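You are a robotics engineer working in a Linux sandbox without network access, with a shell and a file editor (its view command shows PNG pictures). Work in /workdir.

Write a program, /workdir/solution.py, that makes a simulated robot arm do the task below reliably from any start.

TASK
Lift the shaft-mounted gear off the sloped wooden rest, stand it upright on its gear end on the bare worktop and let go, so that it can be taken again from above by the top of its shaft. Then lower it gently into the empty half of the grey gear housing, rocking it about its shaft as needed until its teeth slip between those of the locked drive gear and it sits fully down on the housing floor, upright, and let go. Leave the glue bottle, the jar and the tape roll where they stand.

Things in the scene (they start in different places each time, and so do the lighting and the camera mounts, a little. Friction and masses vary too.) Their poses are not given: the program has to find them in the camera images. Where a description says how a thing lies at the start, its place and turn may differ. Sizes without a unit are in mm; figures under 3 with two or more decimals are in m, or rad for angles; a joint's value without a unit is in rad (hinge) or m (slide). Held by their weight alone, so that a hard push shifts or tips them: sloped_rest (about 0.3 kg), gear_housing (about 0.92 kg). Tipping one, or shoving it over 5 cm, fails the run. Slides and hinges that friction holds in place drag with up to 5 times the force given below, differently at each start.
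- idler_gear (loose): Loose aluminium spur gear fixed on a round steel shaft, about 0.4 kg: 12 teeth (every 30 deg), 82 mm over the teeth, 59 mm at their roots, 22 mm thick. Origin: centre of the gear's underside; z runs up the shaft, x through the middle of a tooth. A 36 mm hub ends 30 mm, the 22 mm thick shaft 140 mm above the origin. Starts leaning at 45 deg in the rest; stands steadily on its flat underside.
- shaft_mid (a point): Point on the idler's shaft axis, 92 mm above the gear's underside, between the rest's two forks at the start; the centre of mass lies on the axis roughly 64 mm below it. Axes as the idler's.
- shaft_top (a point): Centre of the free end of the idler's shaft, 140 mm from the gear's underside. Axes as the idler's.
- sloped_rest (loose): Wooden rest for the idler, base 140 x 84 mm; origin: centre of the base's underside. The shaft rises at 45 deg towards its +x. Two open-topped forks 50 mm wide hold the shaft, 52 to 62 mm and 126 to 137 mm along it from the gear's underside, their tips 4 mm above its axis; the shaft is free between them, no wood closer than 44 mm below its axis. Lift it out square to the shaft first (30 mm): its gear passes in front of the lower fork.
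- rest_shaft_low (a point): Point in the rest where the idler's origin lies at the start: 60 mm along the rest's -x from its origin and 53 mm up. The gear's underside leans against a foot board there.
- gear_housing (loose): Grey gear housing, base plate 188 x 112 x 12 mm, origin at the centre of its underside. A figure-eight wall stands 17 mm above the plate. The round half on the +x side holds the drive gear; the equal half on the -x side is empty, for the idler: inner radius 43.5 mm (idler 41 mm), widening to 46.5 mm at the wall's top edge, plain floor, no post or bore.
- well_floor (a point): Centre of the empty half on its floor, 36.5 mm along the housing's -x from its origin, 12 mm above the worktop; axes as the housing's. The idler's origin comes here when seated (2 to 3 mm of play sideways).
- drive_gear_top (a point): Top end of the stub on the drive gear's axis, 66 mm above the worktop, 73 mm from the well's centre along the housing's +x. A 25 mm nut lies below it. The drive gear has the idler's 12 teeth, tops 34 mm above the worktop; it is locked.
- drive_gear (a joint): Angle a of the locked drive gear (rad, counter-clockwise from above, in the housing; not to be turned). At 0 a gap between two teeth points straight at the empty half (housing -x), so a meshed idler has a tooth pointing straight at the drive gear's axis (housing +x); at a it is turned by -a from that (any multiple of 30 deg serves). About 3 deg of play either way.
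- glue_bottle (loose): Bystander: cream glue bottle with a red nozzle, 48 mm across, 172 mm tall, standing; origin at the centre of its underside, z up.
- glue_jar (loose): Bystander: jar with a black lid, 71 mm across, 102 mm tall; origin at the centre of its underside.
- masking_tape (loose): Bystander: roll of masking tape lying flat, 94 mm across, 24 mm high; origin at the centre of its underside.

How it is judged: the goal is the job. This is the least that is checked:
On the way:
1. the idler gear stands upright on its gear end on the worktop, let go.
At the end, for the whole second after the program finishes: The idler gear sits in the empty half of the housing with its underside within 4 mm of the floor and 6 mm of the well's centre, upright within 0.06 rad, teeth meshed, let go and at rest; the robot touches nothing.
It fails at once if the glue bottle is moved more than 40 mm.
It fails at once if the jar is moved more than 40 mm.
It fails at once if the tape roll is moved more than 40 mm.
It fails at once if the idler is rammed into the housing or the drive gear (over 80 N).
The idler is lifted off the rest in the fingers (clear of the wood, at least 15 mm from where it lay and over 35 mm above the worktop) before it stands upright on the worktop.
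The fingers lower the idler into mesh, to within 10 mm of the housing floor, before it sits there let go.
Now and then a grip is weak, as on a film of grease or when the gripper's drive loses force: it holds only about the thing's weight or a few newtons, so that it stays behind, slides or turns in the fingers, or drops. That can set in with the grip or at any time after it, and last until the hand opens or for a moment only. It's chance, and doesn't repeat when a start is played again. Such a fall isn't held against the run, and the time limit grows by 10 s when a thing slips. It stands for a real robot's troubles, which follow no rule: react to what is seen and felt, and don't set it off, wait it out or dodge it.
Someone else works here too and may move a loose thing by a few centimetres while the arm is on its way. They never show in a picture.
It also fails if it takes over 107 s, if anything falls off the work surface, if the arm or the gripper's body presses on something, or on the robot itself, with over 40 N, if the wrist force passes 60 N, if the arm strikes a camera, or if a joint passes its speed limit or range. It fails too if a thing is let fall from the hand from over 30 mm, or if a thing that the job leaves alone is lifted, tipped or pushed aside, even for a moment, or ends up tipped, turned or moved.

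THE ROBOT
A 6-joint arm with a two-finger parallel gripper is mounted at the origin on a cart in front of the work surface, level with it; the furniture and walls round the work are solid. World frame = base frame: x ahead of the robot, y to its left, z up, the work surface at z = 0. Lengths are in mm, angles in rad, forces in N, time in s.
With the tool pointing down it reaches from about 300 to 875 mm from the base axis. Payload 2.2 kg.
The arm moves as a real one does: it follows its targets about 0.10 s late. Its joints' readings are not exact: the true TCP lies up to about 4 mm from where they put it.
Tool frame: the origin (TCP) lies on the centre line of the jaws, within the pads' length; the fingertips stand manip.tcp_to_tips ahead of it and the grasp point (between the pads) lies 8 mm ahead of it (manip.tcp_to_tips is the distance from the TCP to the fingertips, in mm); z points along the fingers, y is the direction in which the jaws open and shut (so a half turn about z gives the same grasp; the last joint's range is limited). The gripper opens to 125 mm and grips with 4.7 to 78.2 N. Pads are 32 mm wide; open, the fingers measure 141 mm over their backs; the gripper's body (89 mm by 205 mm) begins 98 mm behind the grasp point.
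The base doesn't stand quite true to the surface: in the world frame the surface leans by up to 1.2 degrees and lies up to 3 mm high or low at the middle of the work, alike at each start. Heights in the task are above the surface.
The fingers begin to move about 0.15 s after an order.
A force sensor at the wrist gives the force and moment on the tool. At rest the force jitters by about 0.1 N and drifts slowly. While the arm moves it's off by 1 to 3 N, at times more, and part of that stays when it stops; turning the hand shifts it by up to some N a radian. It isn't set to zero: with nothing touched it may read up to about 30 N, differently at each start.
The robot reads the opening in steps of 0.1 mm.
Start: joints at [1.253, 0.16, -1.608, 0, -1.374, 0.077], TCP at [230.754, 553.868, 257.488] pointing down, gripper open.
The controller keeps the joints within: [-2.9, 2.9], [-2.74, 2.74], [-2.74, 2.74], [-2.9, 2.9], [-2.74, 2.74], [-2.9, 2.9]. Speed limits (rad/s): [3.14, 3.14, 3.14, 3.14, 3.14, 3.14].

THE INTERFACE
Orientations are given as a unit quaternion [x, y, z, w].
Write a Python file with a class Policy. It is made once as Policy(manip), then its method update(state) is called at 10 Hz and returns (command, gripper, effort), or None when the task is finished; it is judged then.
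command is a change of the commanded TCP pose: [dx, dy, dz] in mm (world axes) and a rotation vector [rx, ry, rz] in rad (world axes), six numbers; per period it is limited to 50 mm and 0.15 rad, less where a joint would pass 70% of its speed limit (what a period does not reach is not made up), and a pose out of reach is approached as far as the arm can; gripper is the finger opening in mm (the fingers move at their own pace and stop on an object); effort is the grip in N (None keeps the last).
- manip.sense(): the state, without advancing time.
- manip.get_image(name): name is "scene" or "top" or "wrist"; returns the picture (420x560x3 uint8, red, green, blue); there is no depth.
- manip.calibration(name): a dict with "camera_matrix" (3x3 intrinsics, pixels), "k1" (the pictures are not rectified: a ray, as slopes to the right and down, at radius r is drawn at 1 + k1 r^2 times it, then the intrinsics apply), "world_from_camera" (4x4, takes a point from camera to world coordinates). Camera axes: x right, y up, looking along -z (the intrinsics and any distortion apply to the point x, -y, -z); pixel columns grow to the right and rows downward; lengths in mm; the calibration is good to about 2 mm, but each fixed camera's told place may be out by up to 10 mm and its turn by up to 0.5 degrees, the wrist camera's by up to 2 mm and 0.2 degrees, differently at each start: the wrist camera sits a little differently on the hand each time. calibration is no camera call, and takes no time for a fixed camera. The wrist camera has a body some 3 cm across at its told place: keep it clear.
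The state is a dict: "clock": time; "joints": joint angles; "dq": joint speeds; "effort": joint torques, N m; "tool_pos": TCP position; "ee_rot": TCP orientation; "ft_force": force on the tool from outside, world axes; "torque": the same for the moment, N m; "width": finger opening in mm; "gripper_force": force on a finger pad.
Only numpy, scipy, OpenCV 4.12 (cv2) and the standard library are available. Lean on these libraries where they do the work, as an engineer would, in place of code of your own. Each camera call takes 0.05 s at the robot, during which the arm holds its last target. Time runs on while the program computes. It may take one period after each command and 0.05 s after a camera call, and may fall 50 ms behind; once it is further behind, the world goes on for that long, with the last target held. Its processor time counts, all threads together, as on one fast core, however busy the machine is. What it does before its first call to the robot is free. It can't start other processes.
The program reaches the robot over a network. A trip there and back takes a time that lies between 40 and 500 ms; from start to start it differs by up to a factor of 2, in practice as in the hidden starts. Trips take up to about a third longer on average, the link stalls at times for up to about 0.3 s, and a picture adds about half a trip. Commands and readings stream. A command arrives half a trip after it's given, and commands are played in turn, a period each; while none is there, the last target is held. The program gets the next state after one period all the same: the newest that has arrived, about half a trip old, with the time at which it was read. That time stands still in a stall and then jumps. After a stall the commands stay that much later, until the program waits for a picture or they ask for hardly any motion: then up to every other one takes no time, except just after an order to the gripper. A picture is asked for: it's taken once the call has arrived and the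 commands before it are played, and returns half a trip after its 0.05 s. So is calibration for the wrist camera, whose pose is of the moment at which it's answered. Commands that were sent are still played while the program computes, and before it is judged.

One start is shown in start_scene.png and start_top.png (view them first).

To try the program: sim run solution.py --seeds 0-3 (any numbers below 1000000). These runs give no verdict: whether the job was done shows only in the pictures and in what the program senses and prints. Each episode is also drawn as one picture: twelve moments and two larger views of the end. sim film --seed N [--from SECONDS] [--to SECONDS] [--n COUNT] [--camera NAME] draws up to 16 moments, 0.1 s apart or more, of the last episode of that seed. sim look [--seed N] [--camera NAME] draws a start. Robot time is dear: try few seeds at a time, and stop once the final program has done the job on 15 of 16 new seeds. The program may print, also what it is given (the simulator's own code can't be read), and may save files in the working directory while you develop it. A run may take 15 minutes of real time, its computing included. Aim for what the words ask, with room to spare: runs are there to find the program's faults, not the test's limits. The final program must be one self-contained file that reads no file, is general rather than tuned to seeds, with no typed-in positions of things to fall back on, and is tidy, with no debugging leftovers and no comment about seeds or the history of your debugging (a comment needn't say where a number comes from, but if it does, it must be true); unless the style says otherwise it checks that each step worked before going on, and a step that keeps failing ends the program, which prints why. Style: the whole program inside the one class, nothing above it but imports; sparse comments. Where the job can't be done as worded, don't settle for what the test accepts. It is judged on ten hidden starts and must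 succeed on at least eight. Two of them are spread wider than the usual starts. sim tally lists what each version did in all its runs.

View /workdir/start_scene.png

View /workdir/start_top.png

```bash
cd /workdir; ls -la; sim --help; sim run --help; sim look --help; sim film --help; nproc; python3 -c "import cv2,scipy,numpy;print(cv2.__version__,scipy.__version__,numpy.__version__)"
```

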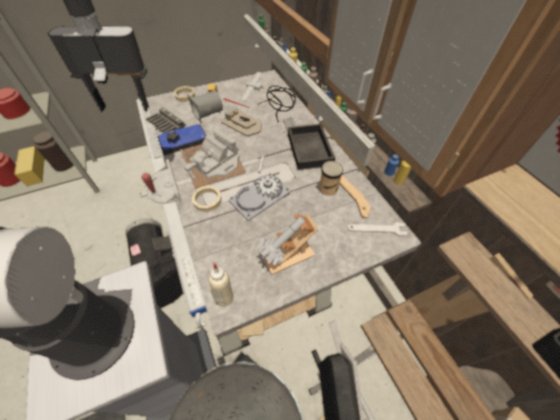

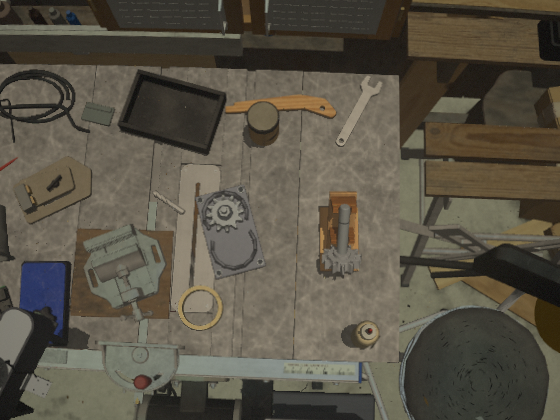

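```text
total 668
drwxr-xr-x  3 agent agent   4096 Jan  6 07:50 .
drwxr-xr-x 23 root  root    4096 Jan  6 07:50 ..
drwxr-xr-x  2 agent agent   4096 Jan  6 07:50 pics
-rw-r--r--  1 agent agent 328571 Jan  1  1970 start_scene.png
-rw-r--r--  1 agent agent 338961 Jan  1  1970 start_top.png
usage: sim [-h] {run,look,film,tally} ...

positional arguments:
  {run,look,film,tally}

options:
  -h, --help            show this help message and exit
usage: sim run [-h] [--seeds SEEDS] [--film] program

positional arguments:
  program

options:
  -h, --help     show this help message and exit
  --seeds SEEDS
  --film
usage: sim look [-h] [--seed SEED] [--camera CAMERA]

options:
  -h, --help       show this help message and exit
  --seed SEED
  --camera CAMERA
usage: sim film [-h] [--seed SEED] [--from START] [--to STOP] [--n N]
                [--camera CAMERA]

options:
  -h, --help       show this help message and exit
  --seed SEED
  --from START
  --to STOP
  --n N
  --camera CAMERA
4
4.12.0 1.16.1 2.3.5
```

```bash
cd /workdir; for s in 0 1 2 3 4 5; do sim look --seed $s --camera top; done; sim look --seed 0; ls -la pics; sim tally
```

```text
picture: /workdir/pics/look_1.png
picture: /workdir/pics/look_2.png
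picture: /workdir/pics/look_3.png
picture: /workdir/pics/look_4.png
picture: /workdir/pics/look_5.png
picture: /workdir/pics/look_6.png
picture: /workdir/pics/look_7.png
total 2348
drwxr-xr-x 2 agent agent   4096 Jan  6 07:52 .
drwxr-xr-x 3 agent agent   4096 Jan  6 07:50 ..
-rw-r--r-- 1 agent agent 338355 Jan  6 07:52 look_1.png
-rw-r--r-- 1 agent agent 339713 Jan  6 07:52 look_2.png
-rw-r--r-- 1 agent agent 349929 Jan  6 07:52 look_3.png
-rw-r--r-- 1 agent agent 343604 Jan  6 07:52 look_4.png
-rw-r--r-- 1 agent agent 352107 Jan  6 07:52 look_5.png
-rw-r--r-- 1 agent agent 350777 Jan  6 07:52 look_6.png
-rw-r--r-- 1 agent agent 311675 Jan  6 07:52 look_7.png
no runs yet
```

```bash
cd /workdir; python3 -c "
import cv2,numpy as np
a=[cv2.imread(f'pics/look_{i}.png') for i in range(1,7)]
print(a[0].shape)
cv2.imwrite('m.png',np.vstack([np.hstack(a[:3]),np.hstack(a[3:])]))"
```

View /workdir/m.png

```text
(420, 560, 3)
```

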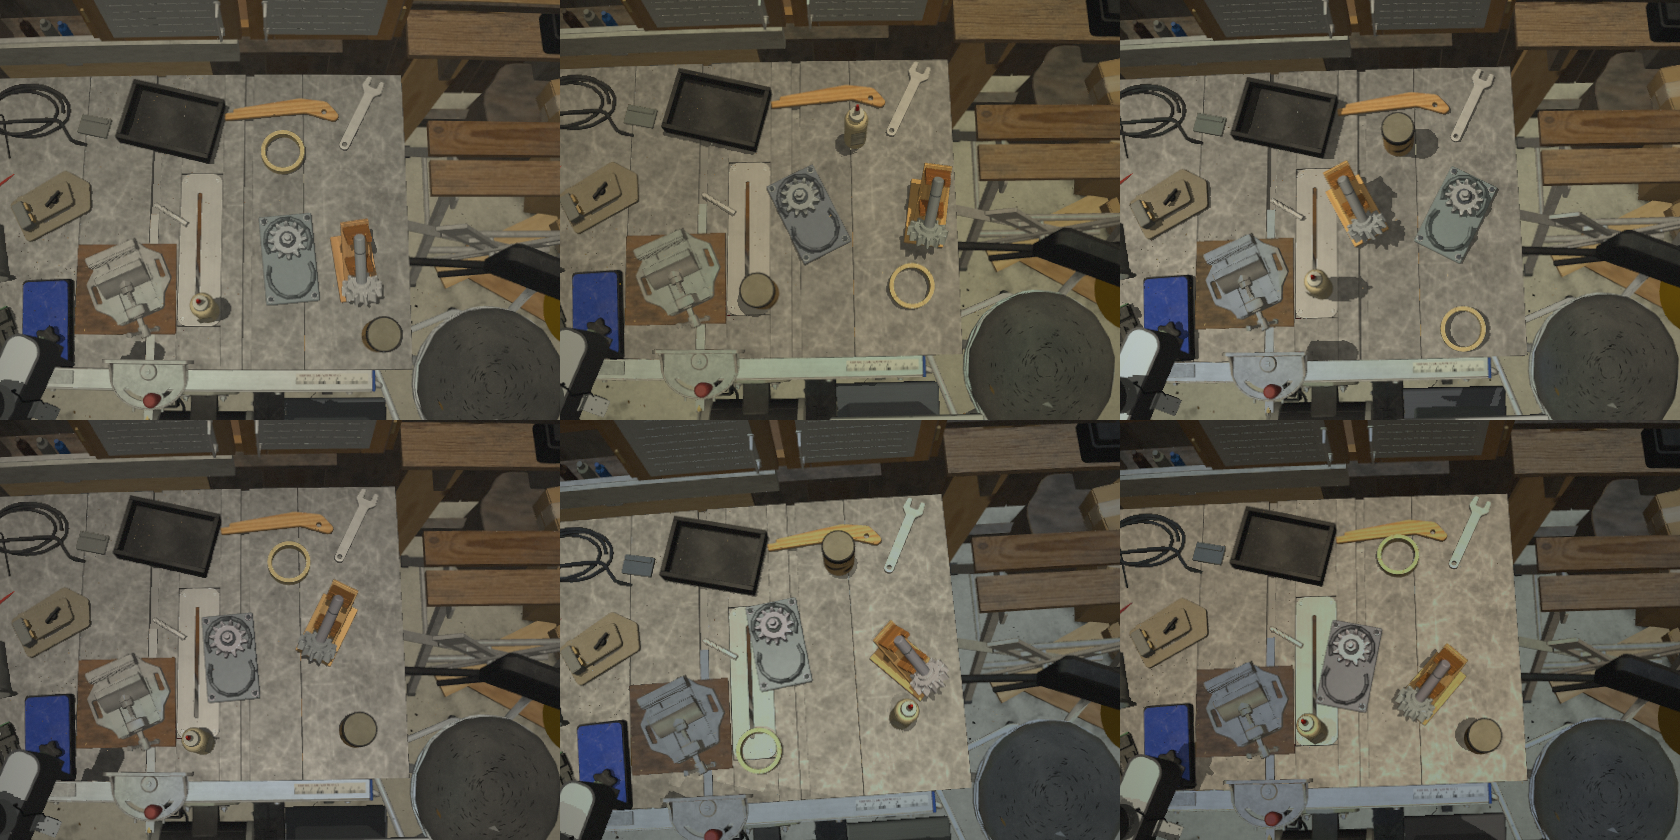

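```bash
cd /workdir; mkdir -p d; cat > survey.py <<'E'
import numpy as np, pickle, time, os
from scipy.spatial.transform import Rotation as R
class Policy:
    def __init__(s, m):
        s.m=m; s.g=s.main(); s.rec=[]
        print([a for a in dir(m) if not a.startswith('_')], m.tcp_to_tips)
    def update(s, st):
        s.st=st
        return next(s.g,None)
    def snap(s,n):
        t=s.m.sense()['clock']
        im=s.m.get_image(n); c=s.m.calibration(n); st=s.m.sense()
        s.rec.append((n,im,c,st)); print(n,t,st['clock'])
        return c
    def go(s,p,r):
        dp=np.array(p)-s.p; dr=(r*s.r.inv()).as_rotvec()
        n=int(max(np.linalg.norm(dp)/25,np.linalg.norm(dr)/.08))+2
        for i in range(n): yield np.r_[dp,dr]/n,125,20
        s.p=np.array(p,float); s.r=r
        for i in range(6): yield np.zeros(6),125,20
    def main(s):
        st=s.st; print(st)
        s.p=np.array(st['tool_pos']); s.r=R.from_quat(st['ee_rot']); print(s.r.as_matrix())
        for n in('top','scene','wrist'): c=s.snap(n); print(c)
        T=np.eye(4);T[:3,:3]=s.r.as_matrix();T[:3,3]=s.p
        print(np.linalg.inv(T)@c['world_from_camera'])
        r0=s.r
        yield from s.go([450,300,330],r0)
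        yield from s.go([520,-50,300],R.from_euler('z',-1.176)*r0)
        print(s.st); s.snap('wrist'); s.snap('top'); s.snap('scene')
        yield from s.go([520,-200,300],s.r)
        s.snap('wrist')
        pickle.dump(s.rec,open('d/s_%d.pk'%len(os.listdir('d')),'wb'))
E
sim run survey.py --seeds 0
```

```text
seed 0: ran (10.47 s)
  peaks (forces smoothed over 0.04 s; joint_speed as a share of its limit): {'wrist_N': 4.52, 'joint_speed': 0.14}
  printed:
    ['PlanningError', 'calibration', 'get_image', 'sense', 'tcp_to_tips'] 19.0
    {'clock': 0.0, 'joints': array([ 1.25265414,  0.16640765, -1.60787541,  0.00233781, -1.37373286,
            0.07668672]), 'dq': array([ 0.00124131, -0.00062949, -0.00102502, -0.00044476, -0.00140685,
           -0.00023655]), 'effort': array([ 3.47217140e-01, -3.93705074e+01,  3.39947534e+01, -1.75604141e+00,
            1.25432345e-02,  5.30074013e-03]), 'tool_pos': array([229.77346633, 553.5492283 , 253.53540379]), 'ee_rot': array([ 0.8321849 ,  0.55448775, -0.0032345 ,  0.00107925]), 'ft_force': array([  3.10064873,   5.97360515, -10.00669146]), 'torque': array([ 0.1443212 , -0.18413747, -0.06472211]), 'gripper_force': 0.0, 'width': 125.02000000000002}
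    [[ 0.38506575  0.92287965 -0.00418655]
     [ 0.92286568 -0.38508434 -0.00538326]
     [-0.00658027 -0.00179072 -0.99997675]]
    top 0.0 0.2667
    {'camera_matrix': array([[663.34092453,   0.        , 285.75453068],
           [  0.        , 663.34092453, 213.32311592],
           [  0.        ,   0.        ,   1.        ]]), 'k1': -0.14518190016682922, 'world_from_camera': array([[-7.20692710e-03,  9.76227004e-01, -2.16630784e-01,
             3.01133417e+02],
           [-9.99926928e-01, -4.93281204e-03,  1.10365485e-02,
             1.57768525e+02],
           [ 9.70557772e-03,  2.16694494e-01,  9.76191220e-01,
             1.39651171e+03],
           [ 0.00000000e+00,  0.00000000e+00,  0.00000000e+00,
             1.00000000e+00]])}
    scene 0.2667 0.65
    {'camera_matrix': array([[290.6776983 ,   0.        , 282.52968797],
           [  0.        , 290.6776983 , 206.18844259],
           [  0.        ,   0.        ,   1.        ]]), 'k1': -0.023314033984248573, 'world_from_camera': array([[ 8.98109949e-01,  3.48781272e-01, -2.67862174e-01,
             3.31197166e+02],
           [-4.39558530e-01,  6.93013895e-01, -5.71419321e-01,
            -3.64288308e+02],
           [-1.36681493e-02,  6.30938481e-01,  7.75712457e-01,
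             7.63402341e+02],
           [ 0.00000000e+00,  0.00000000e+00,  0.00000000e+00,
             1.00000000e+00]])}
    wrist 0.65 1.25
    {'camera_matrix': array([[465.53175878,   0.        , 276.54317015],
           [  0.        , 465.53175878, 212.1367084 ],
           [  0.        ,   0.        ,   1.        ]]), 'k1': -0.14632626159440335, 'world_from_camera': array([[ 9.23061767e-01,  3.71516604e-01,  9.96613621e-02,
             2.78347032e+02],
           [-3.84647292e-01,  8.92778852e-01,  2.34504547e-01,
             6.22178777e+02],
           [-1.85322360e-03, -2.54796655e-01,  9.66992880e-01,
             4.37846048e+02],
           [ 0.00000000e+00,  0.00000000e+00,  0.00000000e+00,
             1.00000000e+00]])}
    [[ 4.73877022e-04  9.68649915e-01  2.48429300e-01  8.08270579e+01]
     [ 9.99999886e-01 -4.73775621e-04 -6.01952091e-05  1.80693426e+01]
     [ 5.93916617e-05  2.48429300e-01 -9.68650029e-01 -1.84879164e+02]
     [ 0.00000000e+00  0.00000000e+00  0.00000000e+00  1.00000000e+00]]
    {'clock': 5.55, 'joints': array([-7.32383450e-03, -4.75260950e-02, -1.73817199e+00, -7.88247789e-05,
           -1.45240743e+00, -7.39594097e-03]), 'dq': array([ 0.01634345,  0.00129677, -0.00678573,  0.00796397,  0.0024257 ,
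            0.00185769]), 'effort': array([  4.82699402, -30.56217728,  34.05731264,  -1.05335688,
             0.57361533,   0.13408995]), 'tool_pos': array([520.36849808, -49.79170163, 303.72247941]), 'ee_rot': array([ 9.99999732e-01,  4.07369042e-05, -7.30605722e-04,  3.37568877e-05]), 'ft_force': array([ 5.65266921,  3.76447984, -9.80784295]), 'torque': array([ 0.01372196, -0.17938194, -0.04395246]), 'gripper_force': 0.0, 'width': 125.02000000000002}
    wrist 5.55 6.2083
    top 6.2083 6.5833
    scene 6.5833 6.9917
    wrist 8.375 9.0583
seed 0 drawn, picture: /workdir/pics/film_1_0.png
1 run
```

```bash
cd /workdir; python3 -c "
import cv2,numpy as np,pickle
r=pickle.load(open('d/s_0.pk','rb'))
a=[x[1][...,::-1] for x in r]
cv2.imwrite('m.png',np.vstack([np.hstack([a[2],a[4],a[5]])]))
cv2.imwrite('m2.png',cv2.resize(np.hstack([a[3],a[6]]),None,fx=1.75,fy=1.75,interpolation=cv2.INTER_CUBIC))
"
```

View /workdir/m.png

View /workdir/m2.png

View /workdir/pics/film_1_0.png

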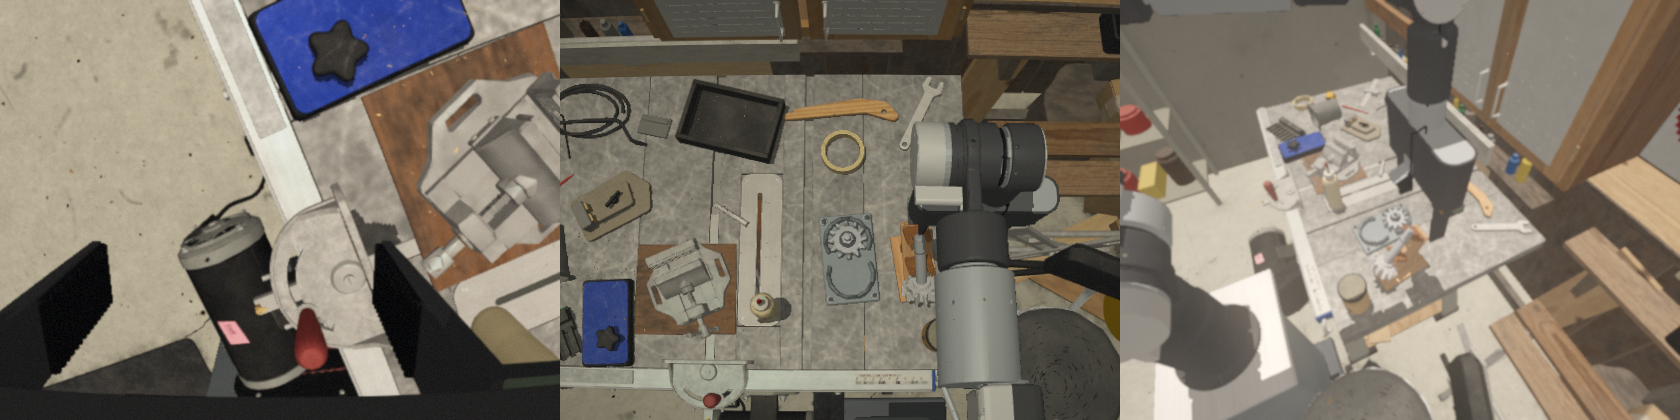

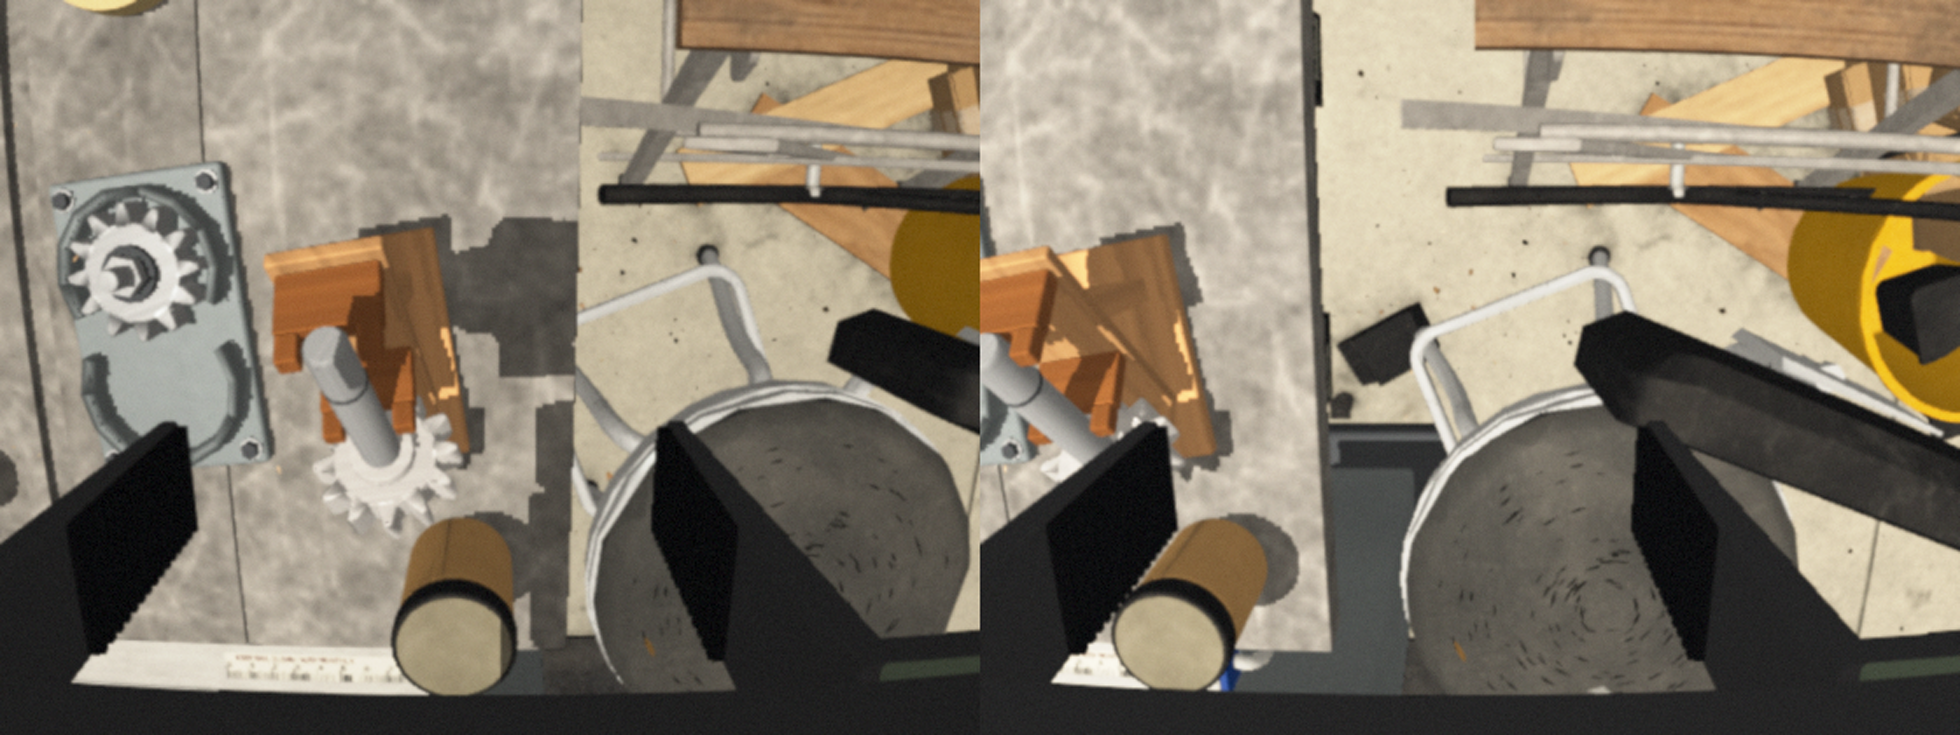

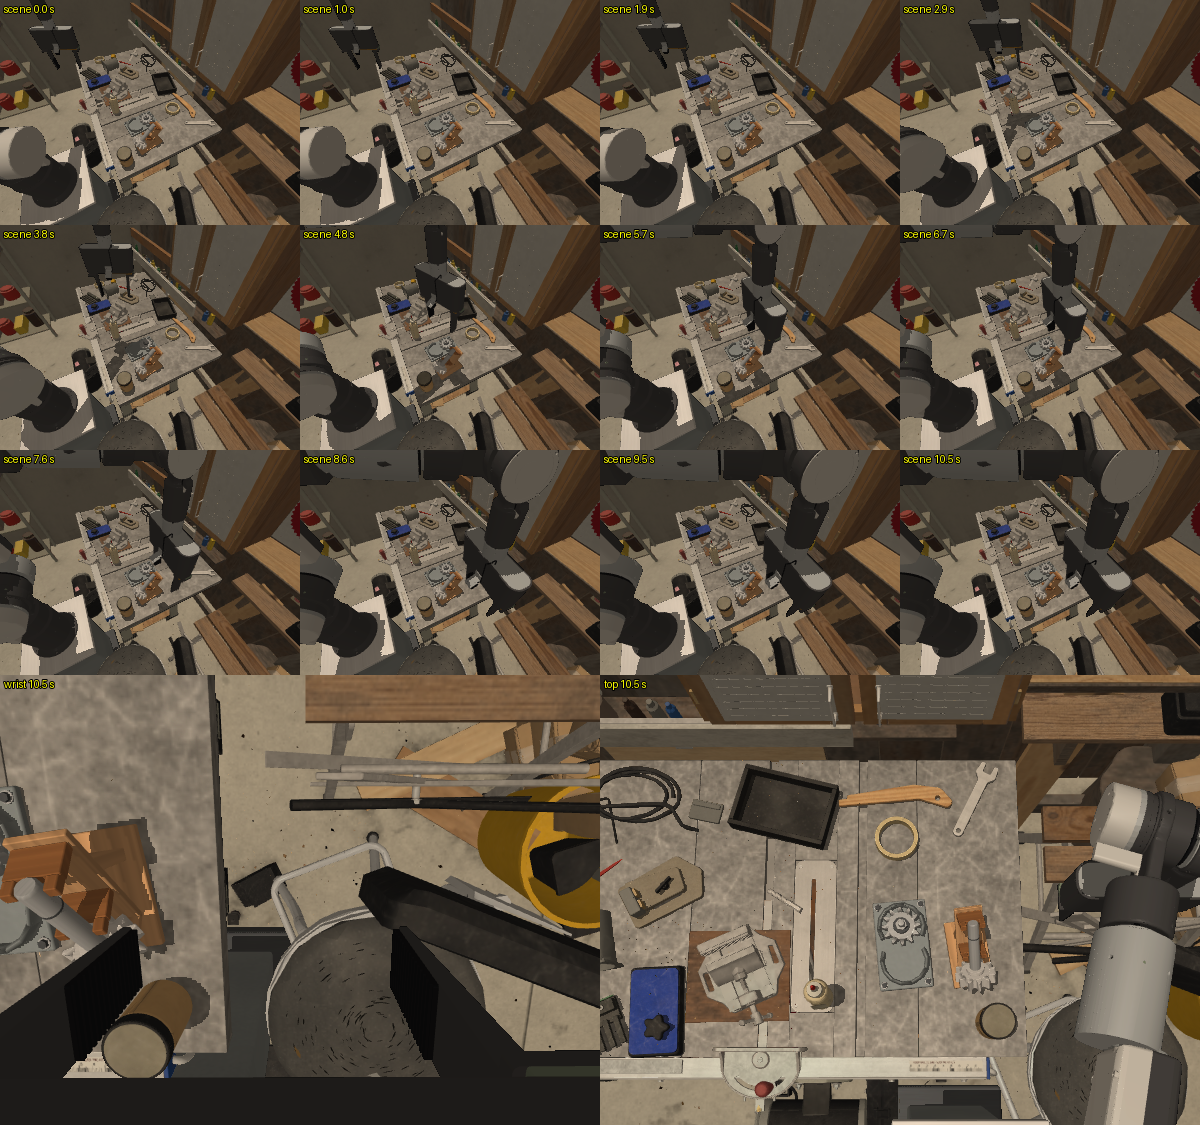

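```bash
cd /workdir; cat > tl.py <<'E'
import numpy as np, cv2, pickle
def proj(c,P):
    T=c['world_from_camera']; q=(P-T[:3,3])@T[:3,:3]
    x=q[...,0]/-q[...,2]; y=q[...,1]/q[...,2]; f=1+c['k1']*(x*x+y*y); K=c['camera_matrix']
    return np.stack([K[0,0]*x*f+K[0,2],K[1,1]*y*f+K[1,2]],-1)
def ortho(im,c,x0,x1,y0,y1,z,s,grid=50):
    X,Y=np.meshgrid(np.arange(x1,x0,-s),np.arange(y1,y0,-s),indexing='ij')
    uv=proj(c,np.stack([X,Y,0*X+z],-1)).astype('f4')
    o=cv2.remap(im[...,::-1].copy(),uv,None,cv2.INTER_CUBIC)
    if grid:
      for x in range(-1000,1000,grid):
        if x0<x<x1: r=int((x1-x)/s); o[r,::4]=(0,255,255); cv2.putText(o,str(x),(0,r),0,.4,(0,255,255))
        if y0<x<y1: r=int((y1-x)/s); o[::4,r]=(0,255,255); cv2.putText(o,str(x),(r,12),0,.4,(0,255,255))
    return o
E
python3 -c "
from tl import *
r=pickle.load(open('d/s_0.pk','rb'))
cv2.imwrite('m.png',ortho(r[0][1],r[0][2],200,1000,-200,700,0,.8))
"
```

View /workdir/m.png

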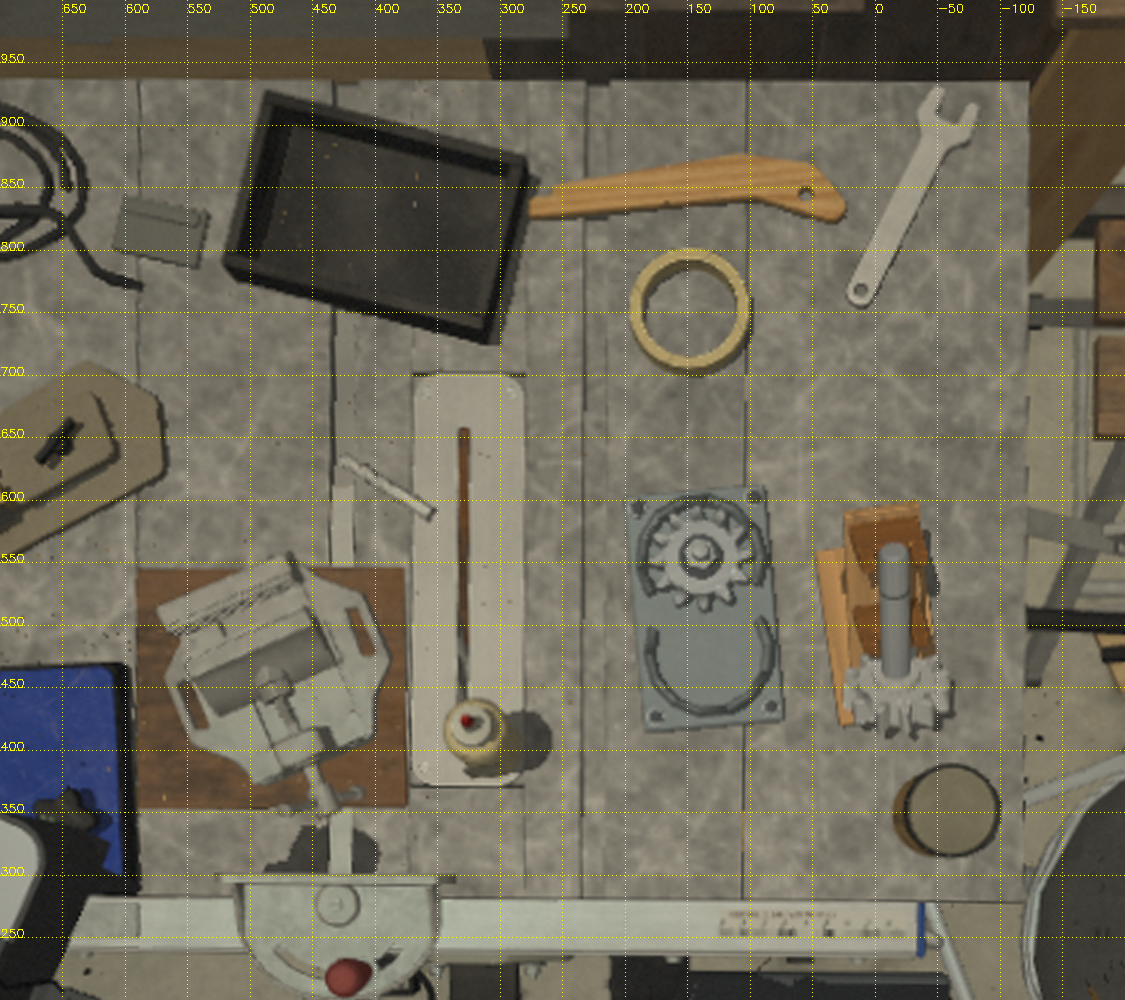

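```bash
cd /workdir; python3 - <<'E'
s=open('survey.py').read()
i=s.index('    def main')
s=s[:i]+'''    def main(s):
        st=s.st; s.log=[]
        s.p=np.array([230.754, 553.868, 257.488]); s.r=R.from_quat(st['ee_rot'])
        D=lambda yaw,pitch=0,roll=0:R.from_euler('ZYX',[yaw,-pitch,np.pi+roll])
        s.snap('top')
        yield from s.go([450,300,280],D(.5))
        for p,r in [([480,150,200],D(0)),([480,150,110],D(0)),([440,150,130],D(0,.35)),([480,150,220],D(0)),([470,10,230],D(0)),([480,10,190],D(0)),([470,80,200],D(-1.3,.55)),([480,100,260],D(0,0,.4)),([450,0,230],D(0,.5))]:
            yield from s.go(p,r); s.snap('wrist'); print(s.st['tool_pos']-s.p,s.st['joints'],s.st['ft_force'],s.st['torque'])
        pickle.dump((s.rec,s.log),open('d/s_%d.pk'%len(os.listdir('d')),'wb'))
'''
s=s.replace("s.st=st\n","s.st=st; getattr(s,'log',[]).append(st)\n")
open('survey.py','w').write(s)
E
sim run survey.py --seeds 0; python3 -c "
import cv2,numpy as np,pickle
r,l=pickle.load(open('d/s_1.pk','rb'))
a=[x[1][...,::-1] for x in r[1:]]
cv2.imwrite('m.png',np.vstack([np.hstack(a[i:i+3]) for i in (0,3,6)]))
cv2.imwrite('m2.png',cv2.resize(np.hstack([a[1],a[6]]),None,fx=1.75,fy=1.75,interpolation=cv2.INTER_CUBIC))
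"
```

View /workdir/m.png

View /workdir/m2.png

```text
seed 0: ran (23.54 s)
  peaks (forces smoothed over 0.04 s; joint_speed as a share of its limit): {'wrist_N': 4.99, 'joint_speed': 0.39}
  printed:
    ['PlanningError', 'calibration', 'get_image', 'sense', 'tcp_to_tips'] 19.0
    top 0.0 0.2667
    wrist 3.7833 4.4083
    [-0.63912504 -0.71729132 -0.41681257] [ 0.396874   -0.04717128 -1.93461753 -0.0046769  -1.25023568  0.39844408] [  4.82778844   3.41987221 -11.00628539] [-0.00051692 -0.08024489 -0.03812046]
    wrist 5.5 6.15
    [-0.3348502   0.24462337 -0.54500535] [ 0.39783232  0.04951823 -2.01826319 -0.00417888 -1.06908352  0.39926793] [  4.52781456   3.41119146 -10.86676415] [-0.00066499 -0.07200146 -0.0473273 ]
    wrist 7.3583 7.9667
    [-0.77299903 -0.27340316 -0.49008114] [ 0.58115077 -0.38192276 -2.42677179 -0.26802346 -0.81617413  0.73766117] [ 5.3800291   3.23391933 -9.45942308] [-0.02739986  0.55605426 -0.01307726]
    wrist 9.1667 9.9083
    [ 0.52756483 -0.72949188 -0.79807395] [ 0.39631261 -0.06089699 -1.91013372 -0.00512761 -1.28699723  0.39850267] [ 5.63705166  3.79064677 -9.90669598] [ 0.02413195 -0.15274204 -0.03696877]
    wrist 11.2 11.85
    [ 0.28229146 -0.17491773  1.08163447] [ 0.1208272  -0.15607866 -1.97452998 -0.00270951 -1.31498078  0.12137034] [ 5.49475615  3.63550109 -9.96748022] [-0.0063519  -0.15656453 -0.03334372]
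    wrist 12.7417 13.3583
    [-0.84554494  0.22028995 -1.18373378] [ 0.11919373 -0.0963329  -2.00163865 -0.0024904  -1.23203071  0.11909057] [ 5.37893799  3.48432423 -9.98820771] [ 0.00761645 -0.1542622  -0.04333634]
    wrist 15.8583 16.6
    [ 0.4769905  -0.08202576  0.06866114] [ 6.48970442e-01 -1.34802380e-04 -2.05380269e+00 -5.25091531e-01
     -1.34768563e+00  2.13756015e+00] [ 3.81469388  0.66933945 -8.65357734] [0.93019787 0.25448507 0.07204496]
    wrist 19.2667 19.9667
    [-1.86711965 -0.50181558 -1.78727973] [-0.0076682  -0.12379743 -1.90388554  0.40307278 -1.37836991 -0.08894044] [ 5.61236099  3.80082527 -9.82699705] [-0.74639185 -0.16606609 -0.12769878]
    wrist 21.475 22.1333
    [-0.32582523 -0.04236699 -0.10154987] [ 0.17187371 -0.74546914 -2.47380065 -0.10564814 -0.91707159  0.21690313] [ 4.81141739  3.72612946 -9.27850442] [0.00259949 0.8596957  0.01685139]
seed 0 drawn, picture: /workdir/pics/film_2_0.png
1 run
```

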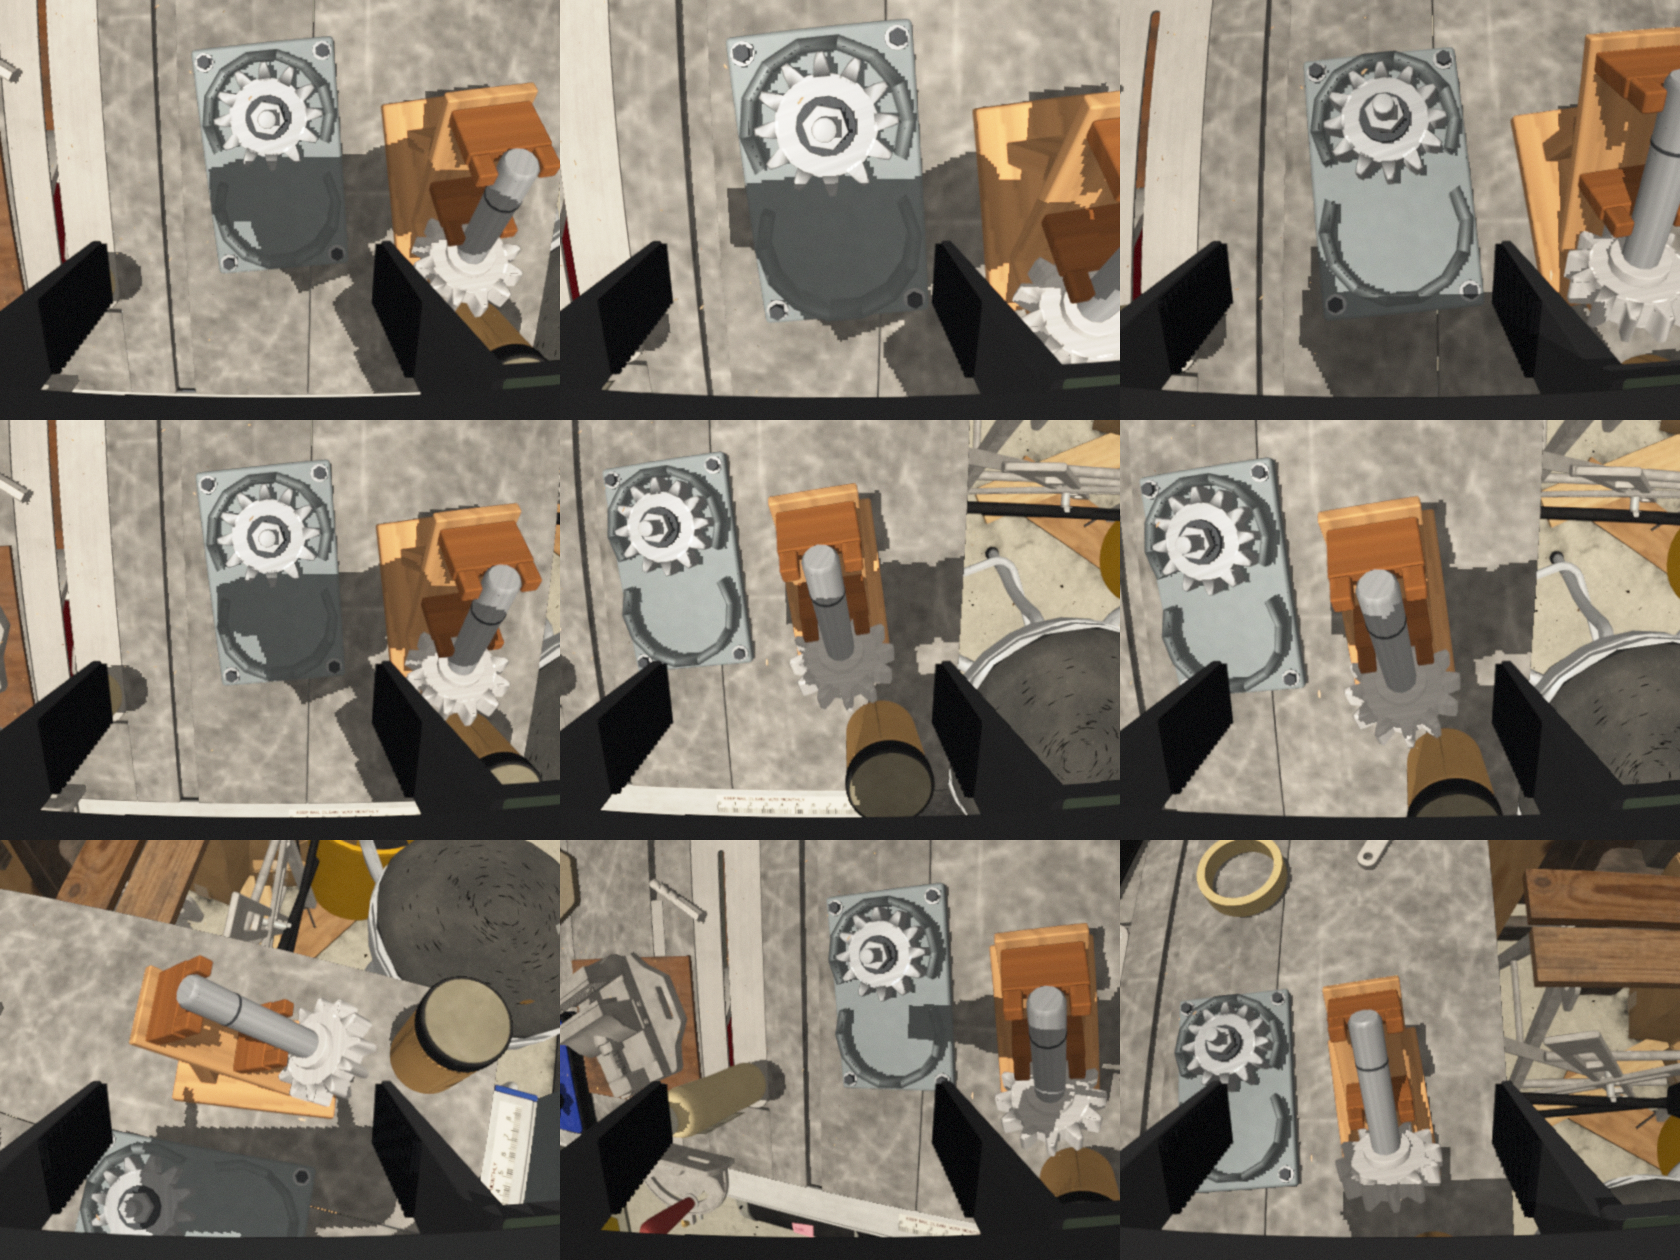

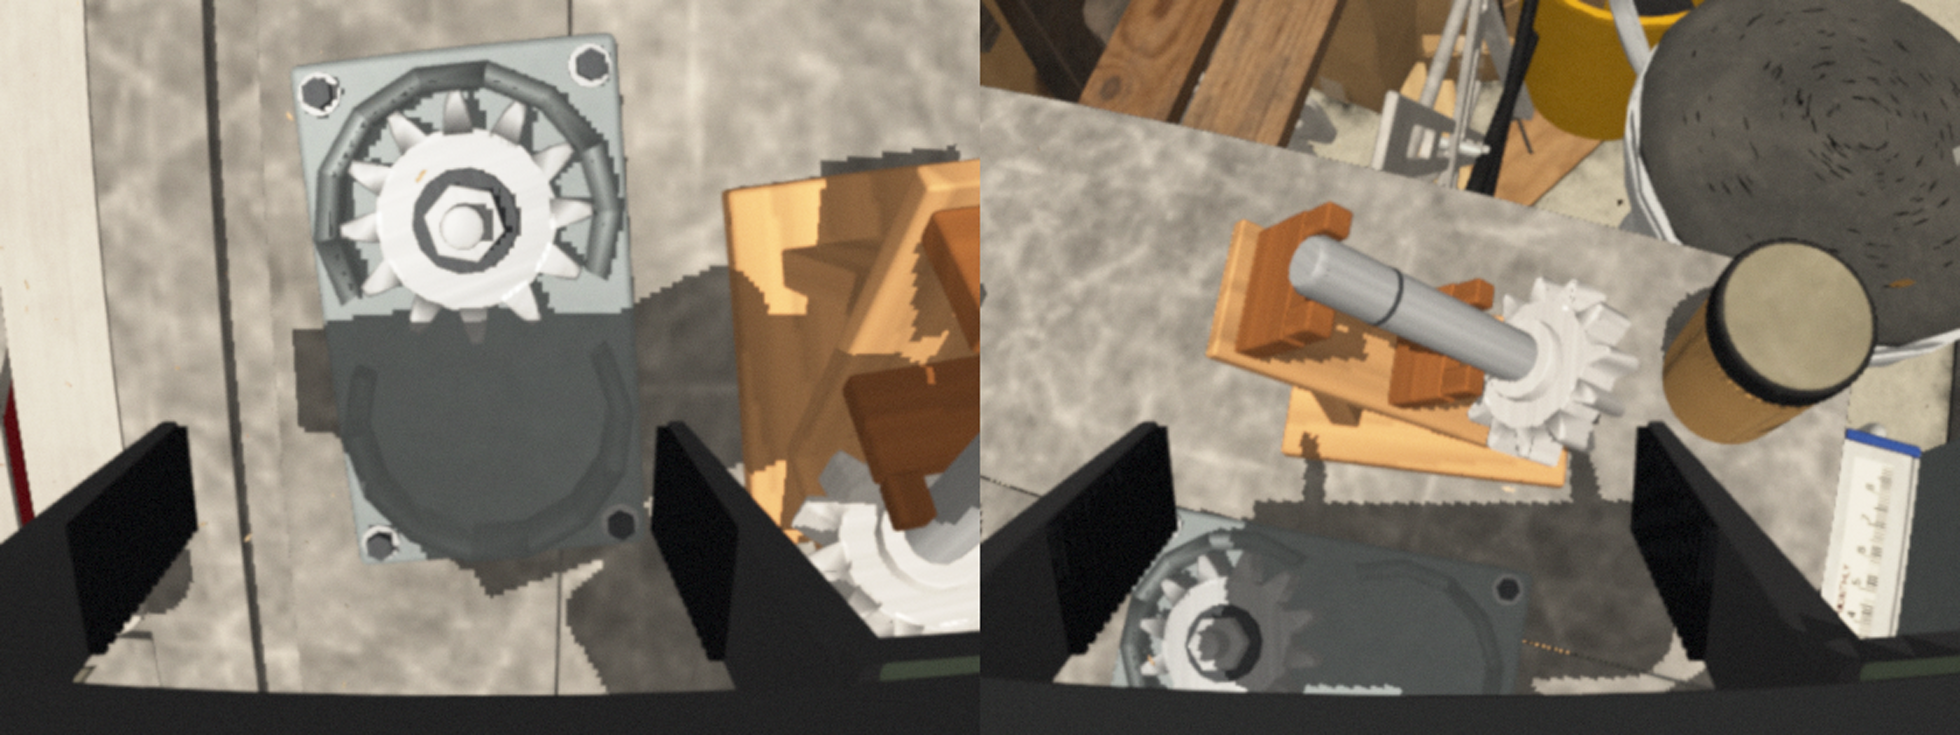

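```bash
cd /workdir; cat > kin.py <<'E'
import numpy as np,pickle
from scipy.spatial.transform import Rotation as R
from scipy.optimize import least_squares
r,l=pickle.load(open('d/s_1.pk','rb'))
Q=np.array([s['joints'] for s in l]);P=np.array([s['tool_pos'] for s in l]);O=R.from_quat([s['ee_rot'] for s in l])
import itertools
def frames(sg):
    ax='zyyzyz';M=R.identity(len(Q));F=[]
    for i in range(6):
        M=M*R.from_euler(ax[i],sg[i]*Q[:,i]);F.append(M)
    return F
best=[]
for sg in itertools.product([1,-1],repeat=6):
    E=frames(sg)[-1].inv()*O
    best.append(((E*E[0].inv()).magnitude().max(),sg,E[0].as_rotvec()))
best.sort(key=lambda x:x[0]);print(best[:3])
F=[f.as_matrix() for f in frames(best[0][1])]
cols=[(0,0),(0,1),(0,2),(1,0),(1,2),(2,0),(2,2),(3,1),(3,0),(4,0),(5,0),(5,1),(5,2)]
A=np.stack([F[i][:,:,k].ravel() for i,k in cols],1)
x=np.linalg.lstsq(A,P.ravel(),rcond=None)[0];print(list(zip(cols,x.round(2))),np.abs(A@x-P.ravel()).max())
for n,im,c,st in r[1:]:
    T=np.eye(4);T[:3,:3]=R.from_quat(st['ee_rot']).as_matrix();T[:3,3]=st['tool_pos']
    X=np.linalg.inv(T)@c['world_from_camera'];print(X[:3,3].round(2),R.from_matrix(X[:3,:3]).as_rotvec().round(4))
for s in l[30:75]: print(round(s['clock'],2),s['tool_pos'].round(2),s['ft_force'].round(1))
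E
python3 kin.py; python3 -c "
from tl import *
r,l=pickle.load(open('d/s_1.pk','rb'))
cv2.imwrite('m.png',np.hstack([ortho(r[2][1],r[2][2],400,630,60,210,34,.25,10),ortho(r[2][1],r[2][2],400,630,60,210,12,.25,10),ortho(r[3][1],r[3][2],400,630,60,210,29,.25,10)]))
"
```

View /workdir/m.png

```text
[(np.float64(5.913943455031038e-16), (1, 1, -1, 1, -1, 1), array([-1.07633442e-16, -1.92105257e-16,  3.14159265e+00])), (np.float64(0.8416782467213576), (1, 1, 1, -1, 1, 1), array([ 0.49918069, -0.03836418, -3.1012715 ])), (np.float64(0.9463829050033417), (1, 1, 1, 1, 1, 1), array([-0.49865396,  0.04554562,  3.101431  ]))]
[((0, 0), np.float64(0.0)), ((0, 1), np.float64(15.86)), ((0, 2), np.float64(339.56)), ((1, 0), np.float64(-0.0)), ((1, 2), np.float64(404.13)), ((2, 0), np.float64(-0.0)), ((2, 2), np.float64(544.37)), ((3, 1), np.float64(-61.81)), ((3, 0), np.float64(0.0)), ((4, 0), np.float64(0.0)), ((5, 0), np.float64(-0.0)), ((5, 1), np.float64(-0.0)), ((5, 2), np.float64(374.43))] 6.252776074688882e-13
[  80.81   18.03 -184.83] [2.0883 2.0872 0.2636]
[  80.82   18.03 -184.85] [2.0883 2.0872 0.2635]
[  80.8    18.03 -184.83] [2.0883 2.0872 0.2635]
[  80.81   18.04 -184.83] [2.0883 2.0872 0.2635]
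[  80.8    18.03 -184.83] [2.0883 2.0872 0.2636]
[  80.81   18.03 -184.83] [2.0883 2.0872 0.2636]
[  80.82   18.02 -184.87] [2.0883 2.0872 0.2636]
[  80.81   18.03 -184.84] [2.0883 2.0872 0.2635]
[  80.81   18.04 -184.84] [2.0883 2.0872 0.2635]
3.38 [473.78 178.7  215.28] [  5.2   3.7 -10.8]
3.48 [477.22 161.52 206.32] [  5.6   4.2 -11. ]
3.58 [478.5  148.17 199.49] [  5.3   1.1 -12. ]
3.68 [480.48 149.21 200.73] [ 6.5  3.8 -8.8]
3.78 [479.36 149.28 199.58] [  4.8   3.4 -11. ]
4.51 [480.03 150.15 200.04] [  5.6   3.7 -10.1]
4.6 [480.   150.14 200.02] [  5.6   3.8 -10.1]
4.68 [480.03 150.15 200.04] [ 5.4  3.6 -9.9]
4.81 [484.84 152.1  192.65] [ 7.5  3.6 -6.9]
4.91 [480.84 150.57 171.02] [  6.1   3.1 -11.2]
5.01 [480.92 150.67 154.04] [ 6.7  3.3 -9.4]
5.11 [481.18 150.78 136.29] [  4.5   3.6 -10.9]
5.21 [481.04 150.73 118.16] [  6.6   2.8 -11.1]
5.3 [477.31 149.13 107.63] [  4.1   2.3 -13.6]
5.42 [480.79 150.54 109.93] [ 7.1  4.2 -9.3]
5.5 [479.67 150.24 109.45] [  4.5   3.4 -10.9]
6.25 [480.34 150.32 110.18] [  5.6   3.6 -10.2]
6.35 [480.3  150.3  110.25] [ 5.6  3.8 -9.9]
6.44 [480.7  149.86 110.25] [  6.5   4.8 -10.5]
6.55 [473.93 149.16 112.79] [ 0.2  3.3 -9.7]
6.65 [470.45 148.49 115.98] [ 7.2  2.1 -9.8]
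6.72 [465.64 149.11 118.51] [ 6.7  3.5 -8.7]
6.84 [456.69 148.91 123.03] [ 6.   3.1 -8.6]
6.94 [450.   148.89 126.61] [ 5.5  3.9 -8.7]
7.04 [443.27 148.79 130.03] [ 5.8  2.9 -8.4]
7.16 [437.69 149.37 130.91] [ 4.6  3.4 -8.8]
7.24 [440.25 150.45 131.94] [ 6.8  4.2 -8.2]
7.36 [439.23 149.73 129.51] [ 5.4  3.2 -9.5]
8.07 [439.79 149.84 129.4 ] [ 5.7  3.8 -9.1]
8.16 [439.8  149.85 129.41] [ 5.6  3.7 -9. ]
8.28 [439.07 149.75 129.33] [  5.7   4.8 -10.8]
8.37 [440.62 148.22 137.02] [  2.7   0.8 -11.7]
8.47 [453.59 150.35 157.53] [ 5.4  3.4 -7.6]
8.57 [461.04 149.89 171.66] [ 7.7  3.2 -9.7]
8.67 [464.39 149.61 182.33] [  4.5   3.1 -11.5]
8.77 [471.5  149.54 197.04] [ 7.2  4.1 -9.9]
8.88 [479.64 149.55 213.03] [ 3.6  3.8 -9.6]
8.97 [486.06 149.29 219.03] [ 7.7  2.4 -7.4]
9.07 [480.54 149.12 217.7 ] [  5.1   3.3 -10.7]
9.17 [480.53 149.27 219.2 ] [ 5.6  3.8 -9.9]
9.98 [479.8  149.92 219.97] [  5.6   3.7 -10. ]
10.09 [479.79 149.93 219.97] [ 5.5  3.6 -9.9]
10.2 [479.77 149.93 220.01] [  5.6   5.  -10.4]
10.28 [479.46 143.03 221.17] [  4.3   6.  -10.1]
10.41 [477.52 115.47 223.58] [ 4.2  4.4 -9.6]
```

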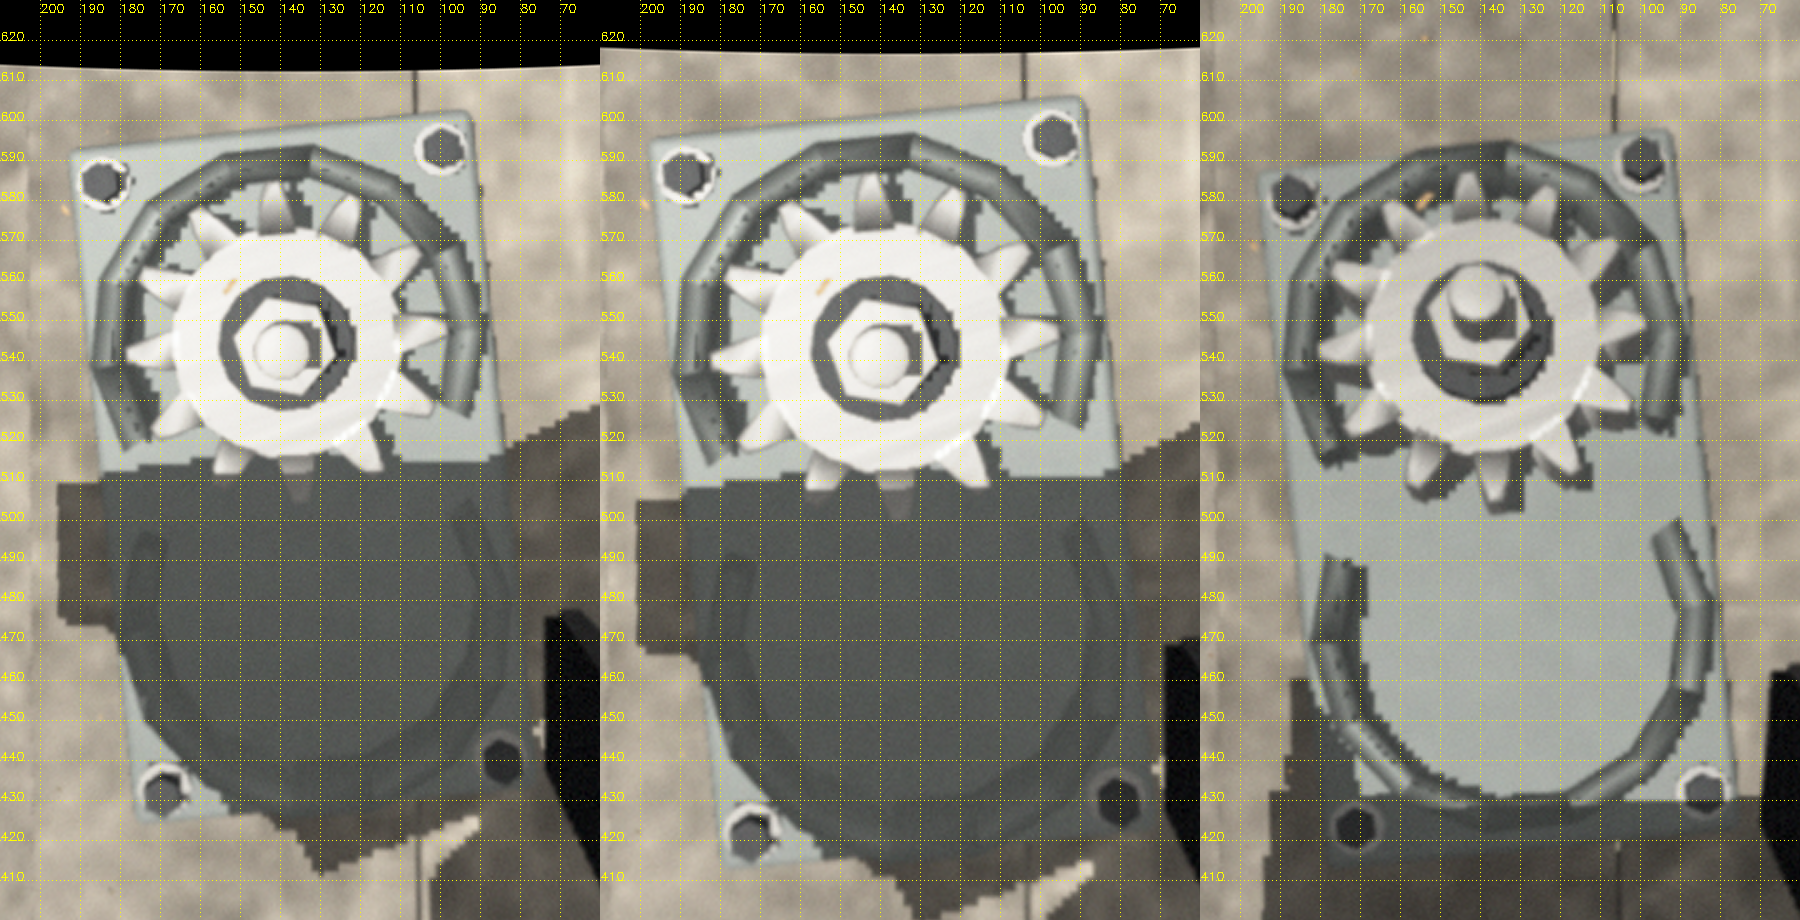

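```bash
cd /workdir; cat > tri.py <<'E'
from tl import *
from scipy.optimize import least_squares
r,l=pickle.load(open('d/s_1.pk','rb'))
V=[x for x in r[1:]]
def tri(P,rad,views):
    obs=[]
    for i in views:
        _,im,c,_=V[i]; uv=proj(c,np.array(P,float)); g=cv2.GaussianBlur(np.log(im.mean(2)+5).astype('f4'),(0,0),.7)
        s=rad*465/np.linalg.norm(c['world_from_camera'][:3,3]-P)
        k=cv2.GaussianBlur(g,(0,0),s*.6)-cv2.GaussianBlur(g,(0,0),s*1.0)
        u,v=uv.round().astype(int)
        if min(u,v)<9: continue
        w=cv2.resize(k[v-8:v+9,u-8:u+9],None,fx=9,fy=9,interpolation=cv2.INTER_CUBIC); j=np.unravel_index(w.argmin(),w.shape)
        obs.append((c,np.array([u-8+(j[1]-4)/9,v-8+(j[0]-4)/9])))
    f=least_squares(lambda p:np.concatenate([proj(c,p)-o for c,o in obs]),P,loss='soft_l1',f_scale=.5)
    print(f.x.round(1),np.abs(f.fun).round(1)); return f.x
B=[tri([586,190,10],5,[0,1,2,3,4,5,7,8]),tri([596,97,10],5,[0,1,2,3,4,5,7,8]),tri([421,173,10],5,[0,1,2,3,7]),tri([430,81,10],5,[0,1,2,3,4,5,6,7,8])]
print([np.linalg.norm(B[i]-B[j]) for i,j in[(0,1),(2,3),(0,2),(1,3)]])
E
python3 tri.py
```

```text
[586.4 187.7  10. ] [0.  0.3 0.3 0.1 2.2 1.6 0.1 0.1 0.3 0.9 0.  0.2 0.5 0.4 0.3 0.5]
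[595.4  96.5  12.2] [0.2 0.1 0.1 0.4 1.  1.9 0.  0.1 0.2 1.5 0.2 1.  0.9 0.  0.6 0.2]
[421.7 172.   12.3] [0.3 0.3 0.3 0.2 1.6 0.2 0.4 0.3 1.5 0. ]
[429.   80.7  11.2] [0.3 0.7 0.4 0.  0.5 0.7 0.3 0.3 0.6 0.5 0.6 0.  1.2 1.7 0.9 5.9 0.4 0.3]
[np.float64(91.60367496198623), np.float64(91.52576418559826), np.float64(165.38728799946728), np.float64(167.1452144336453)]
```

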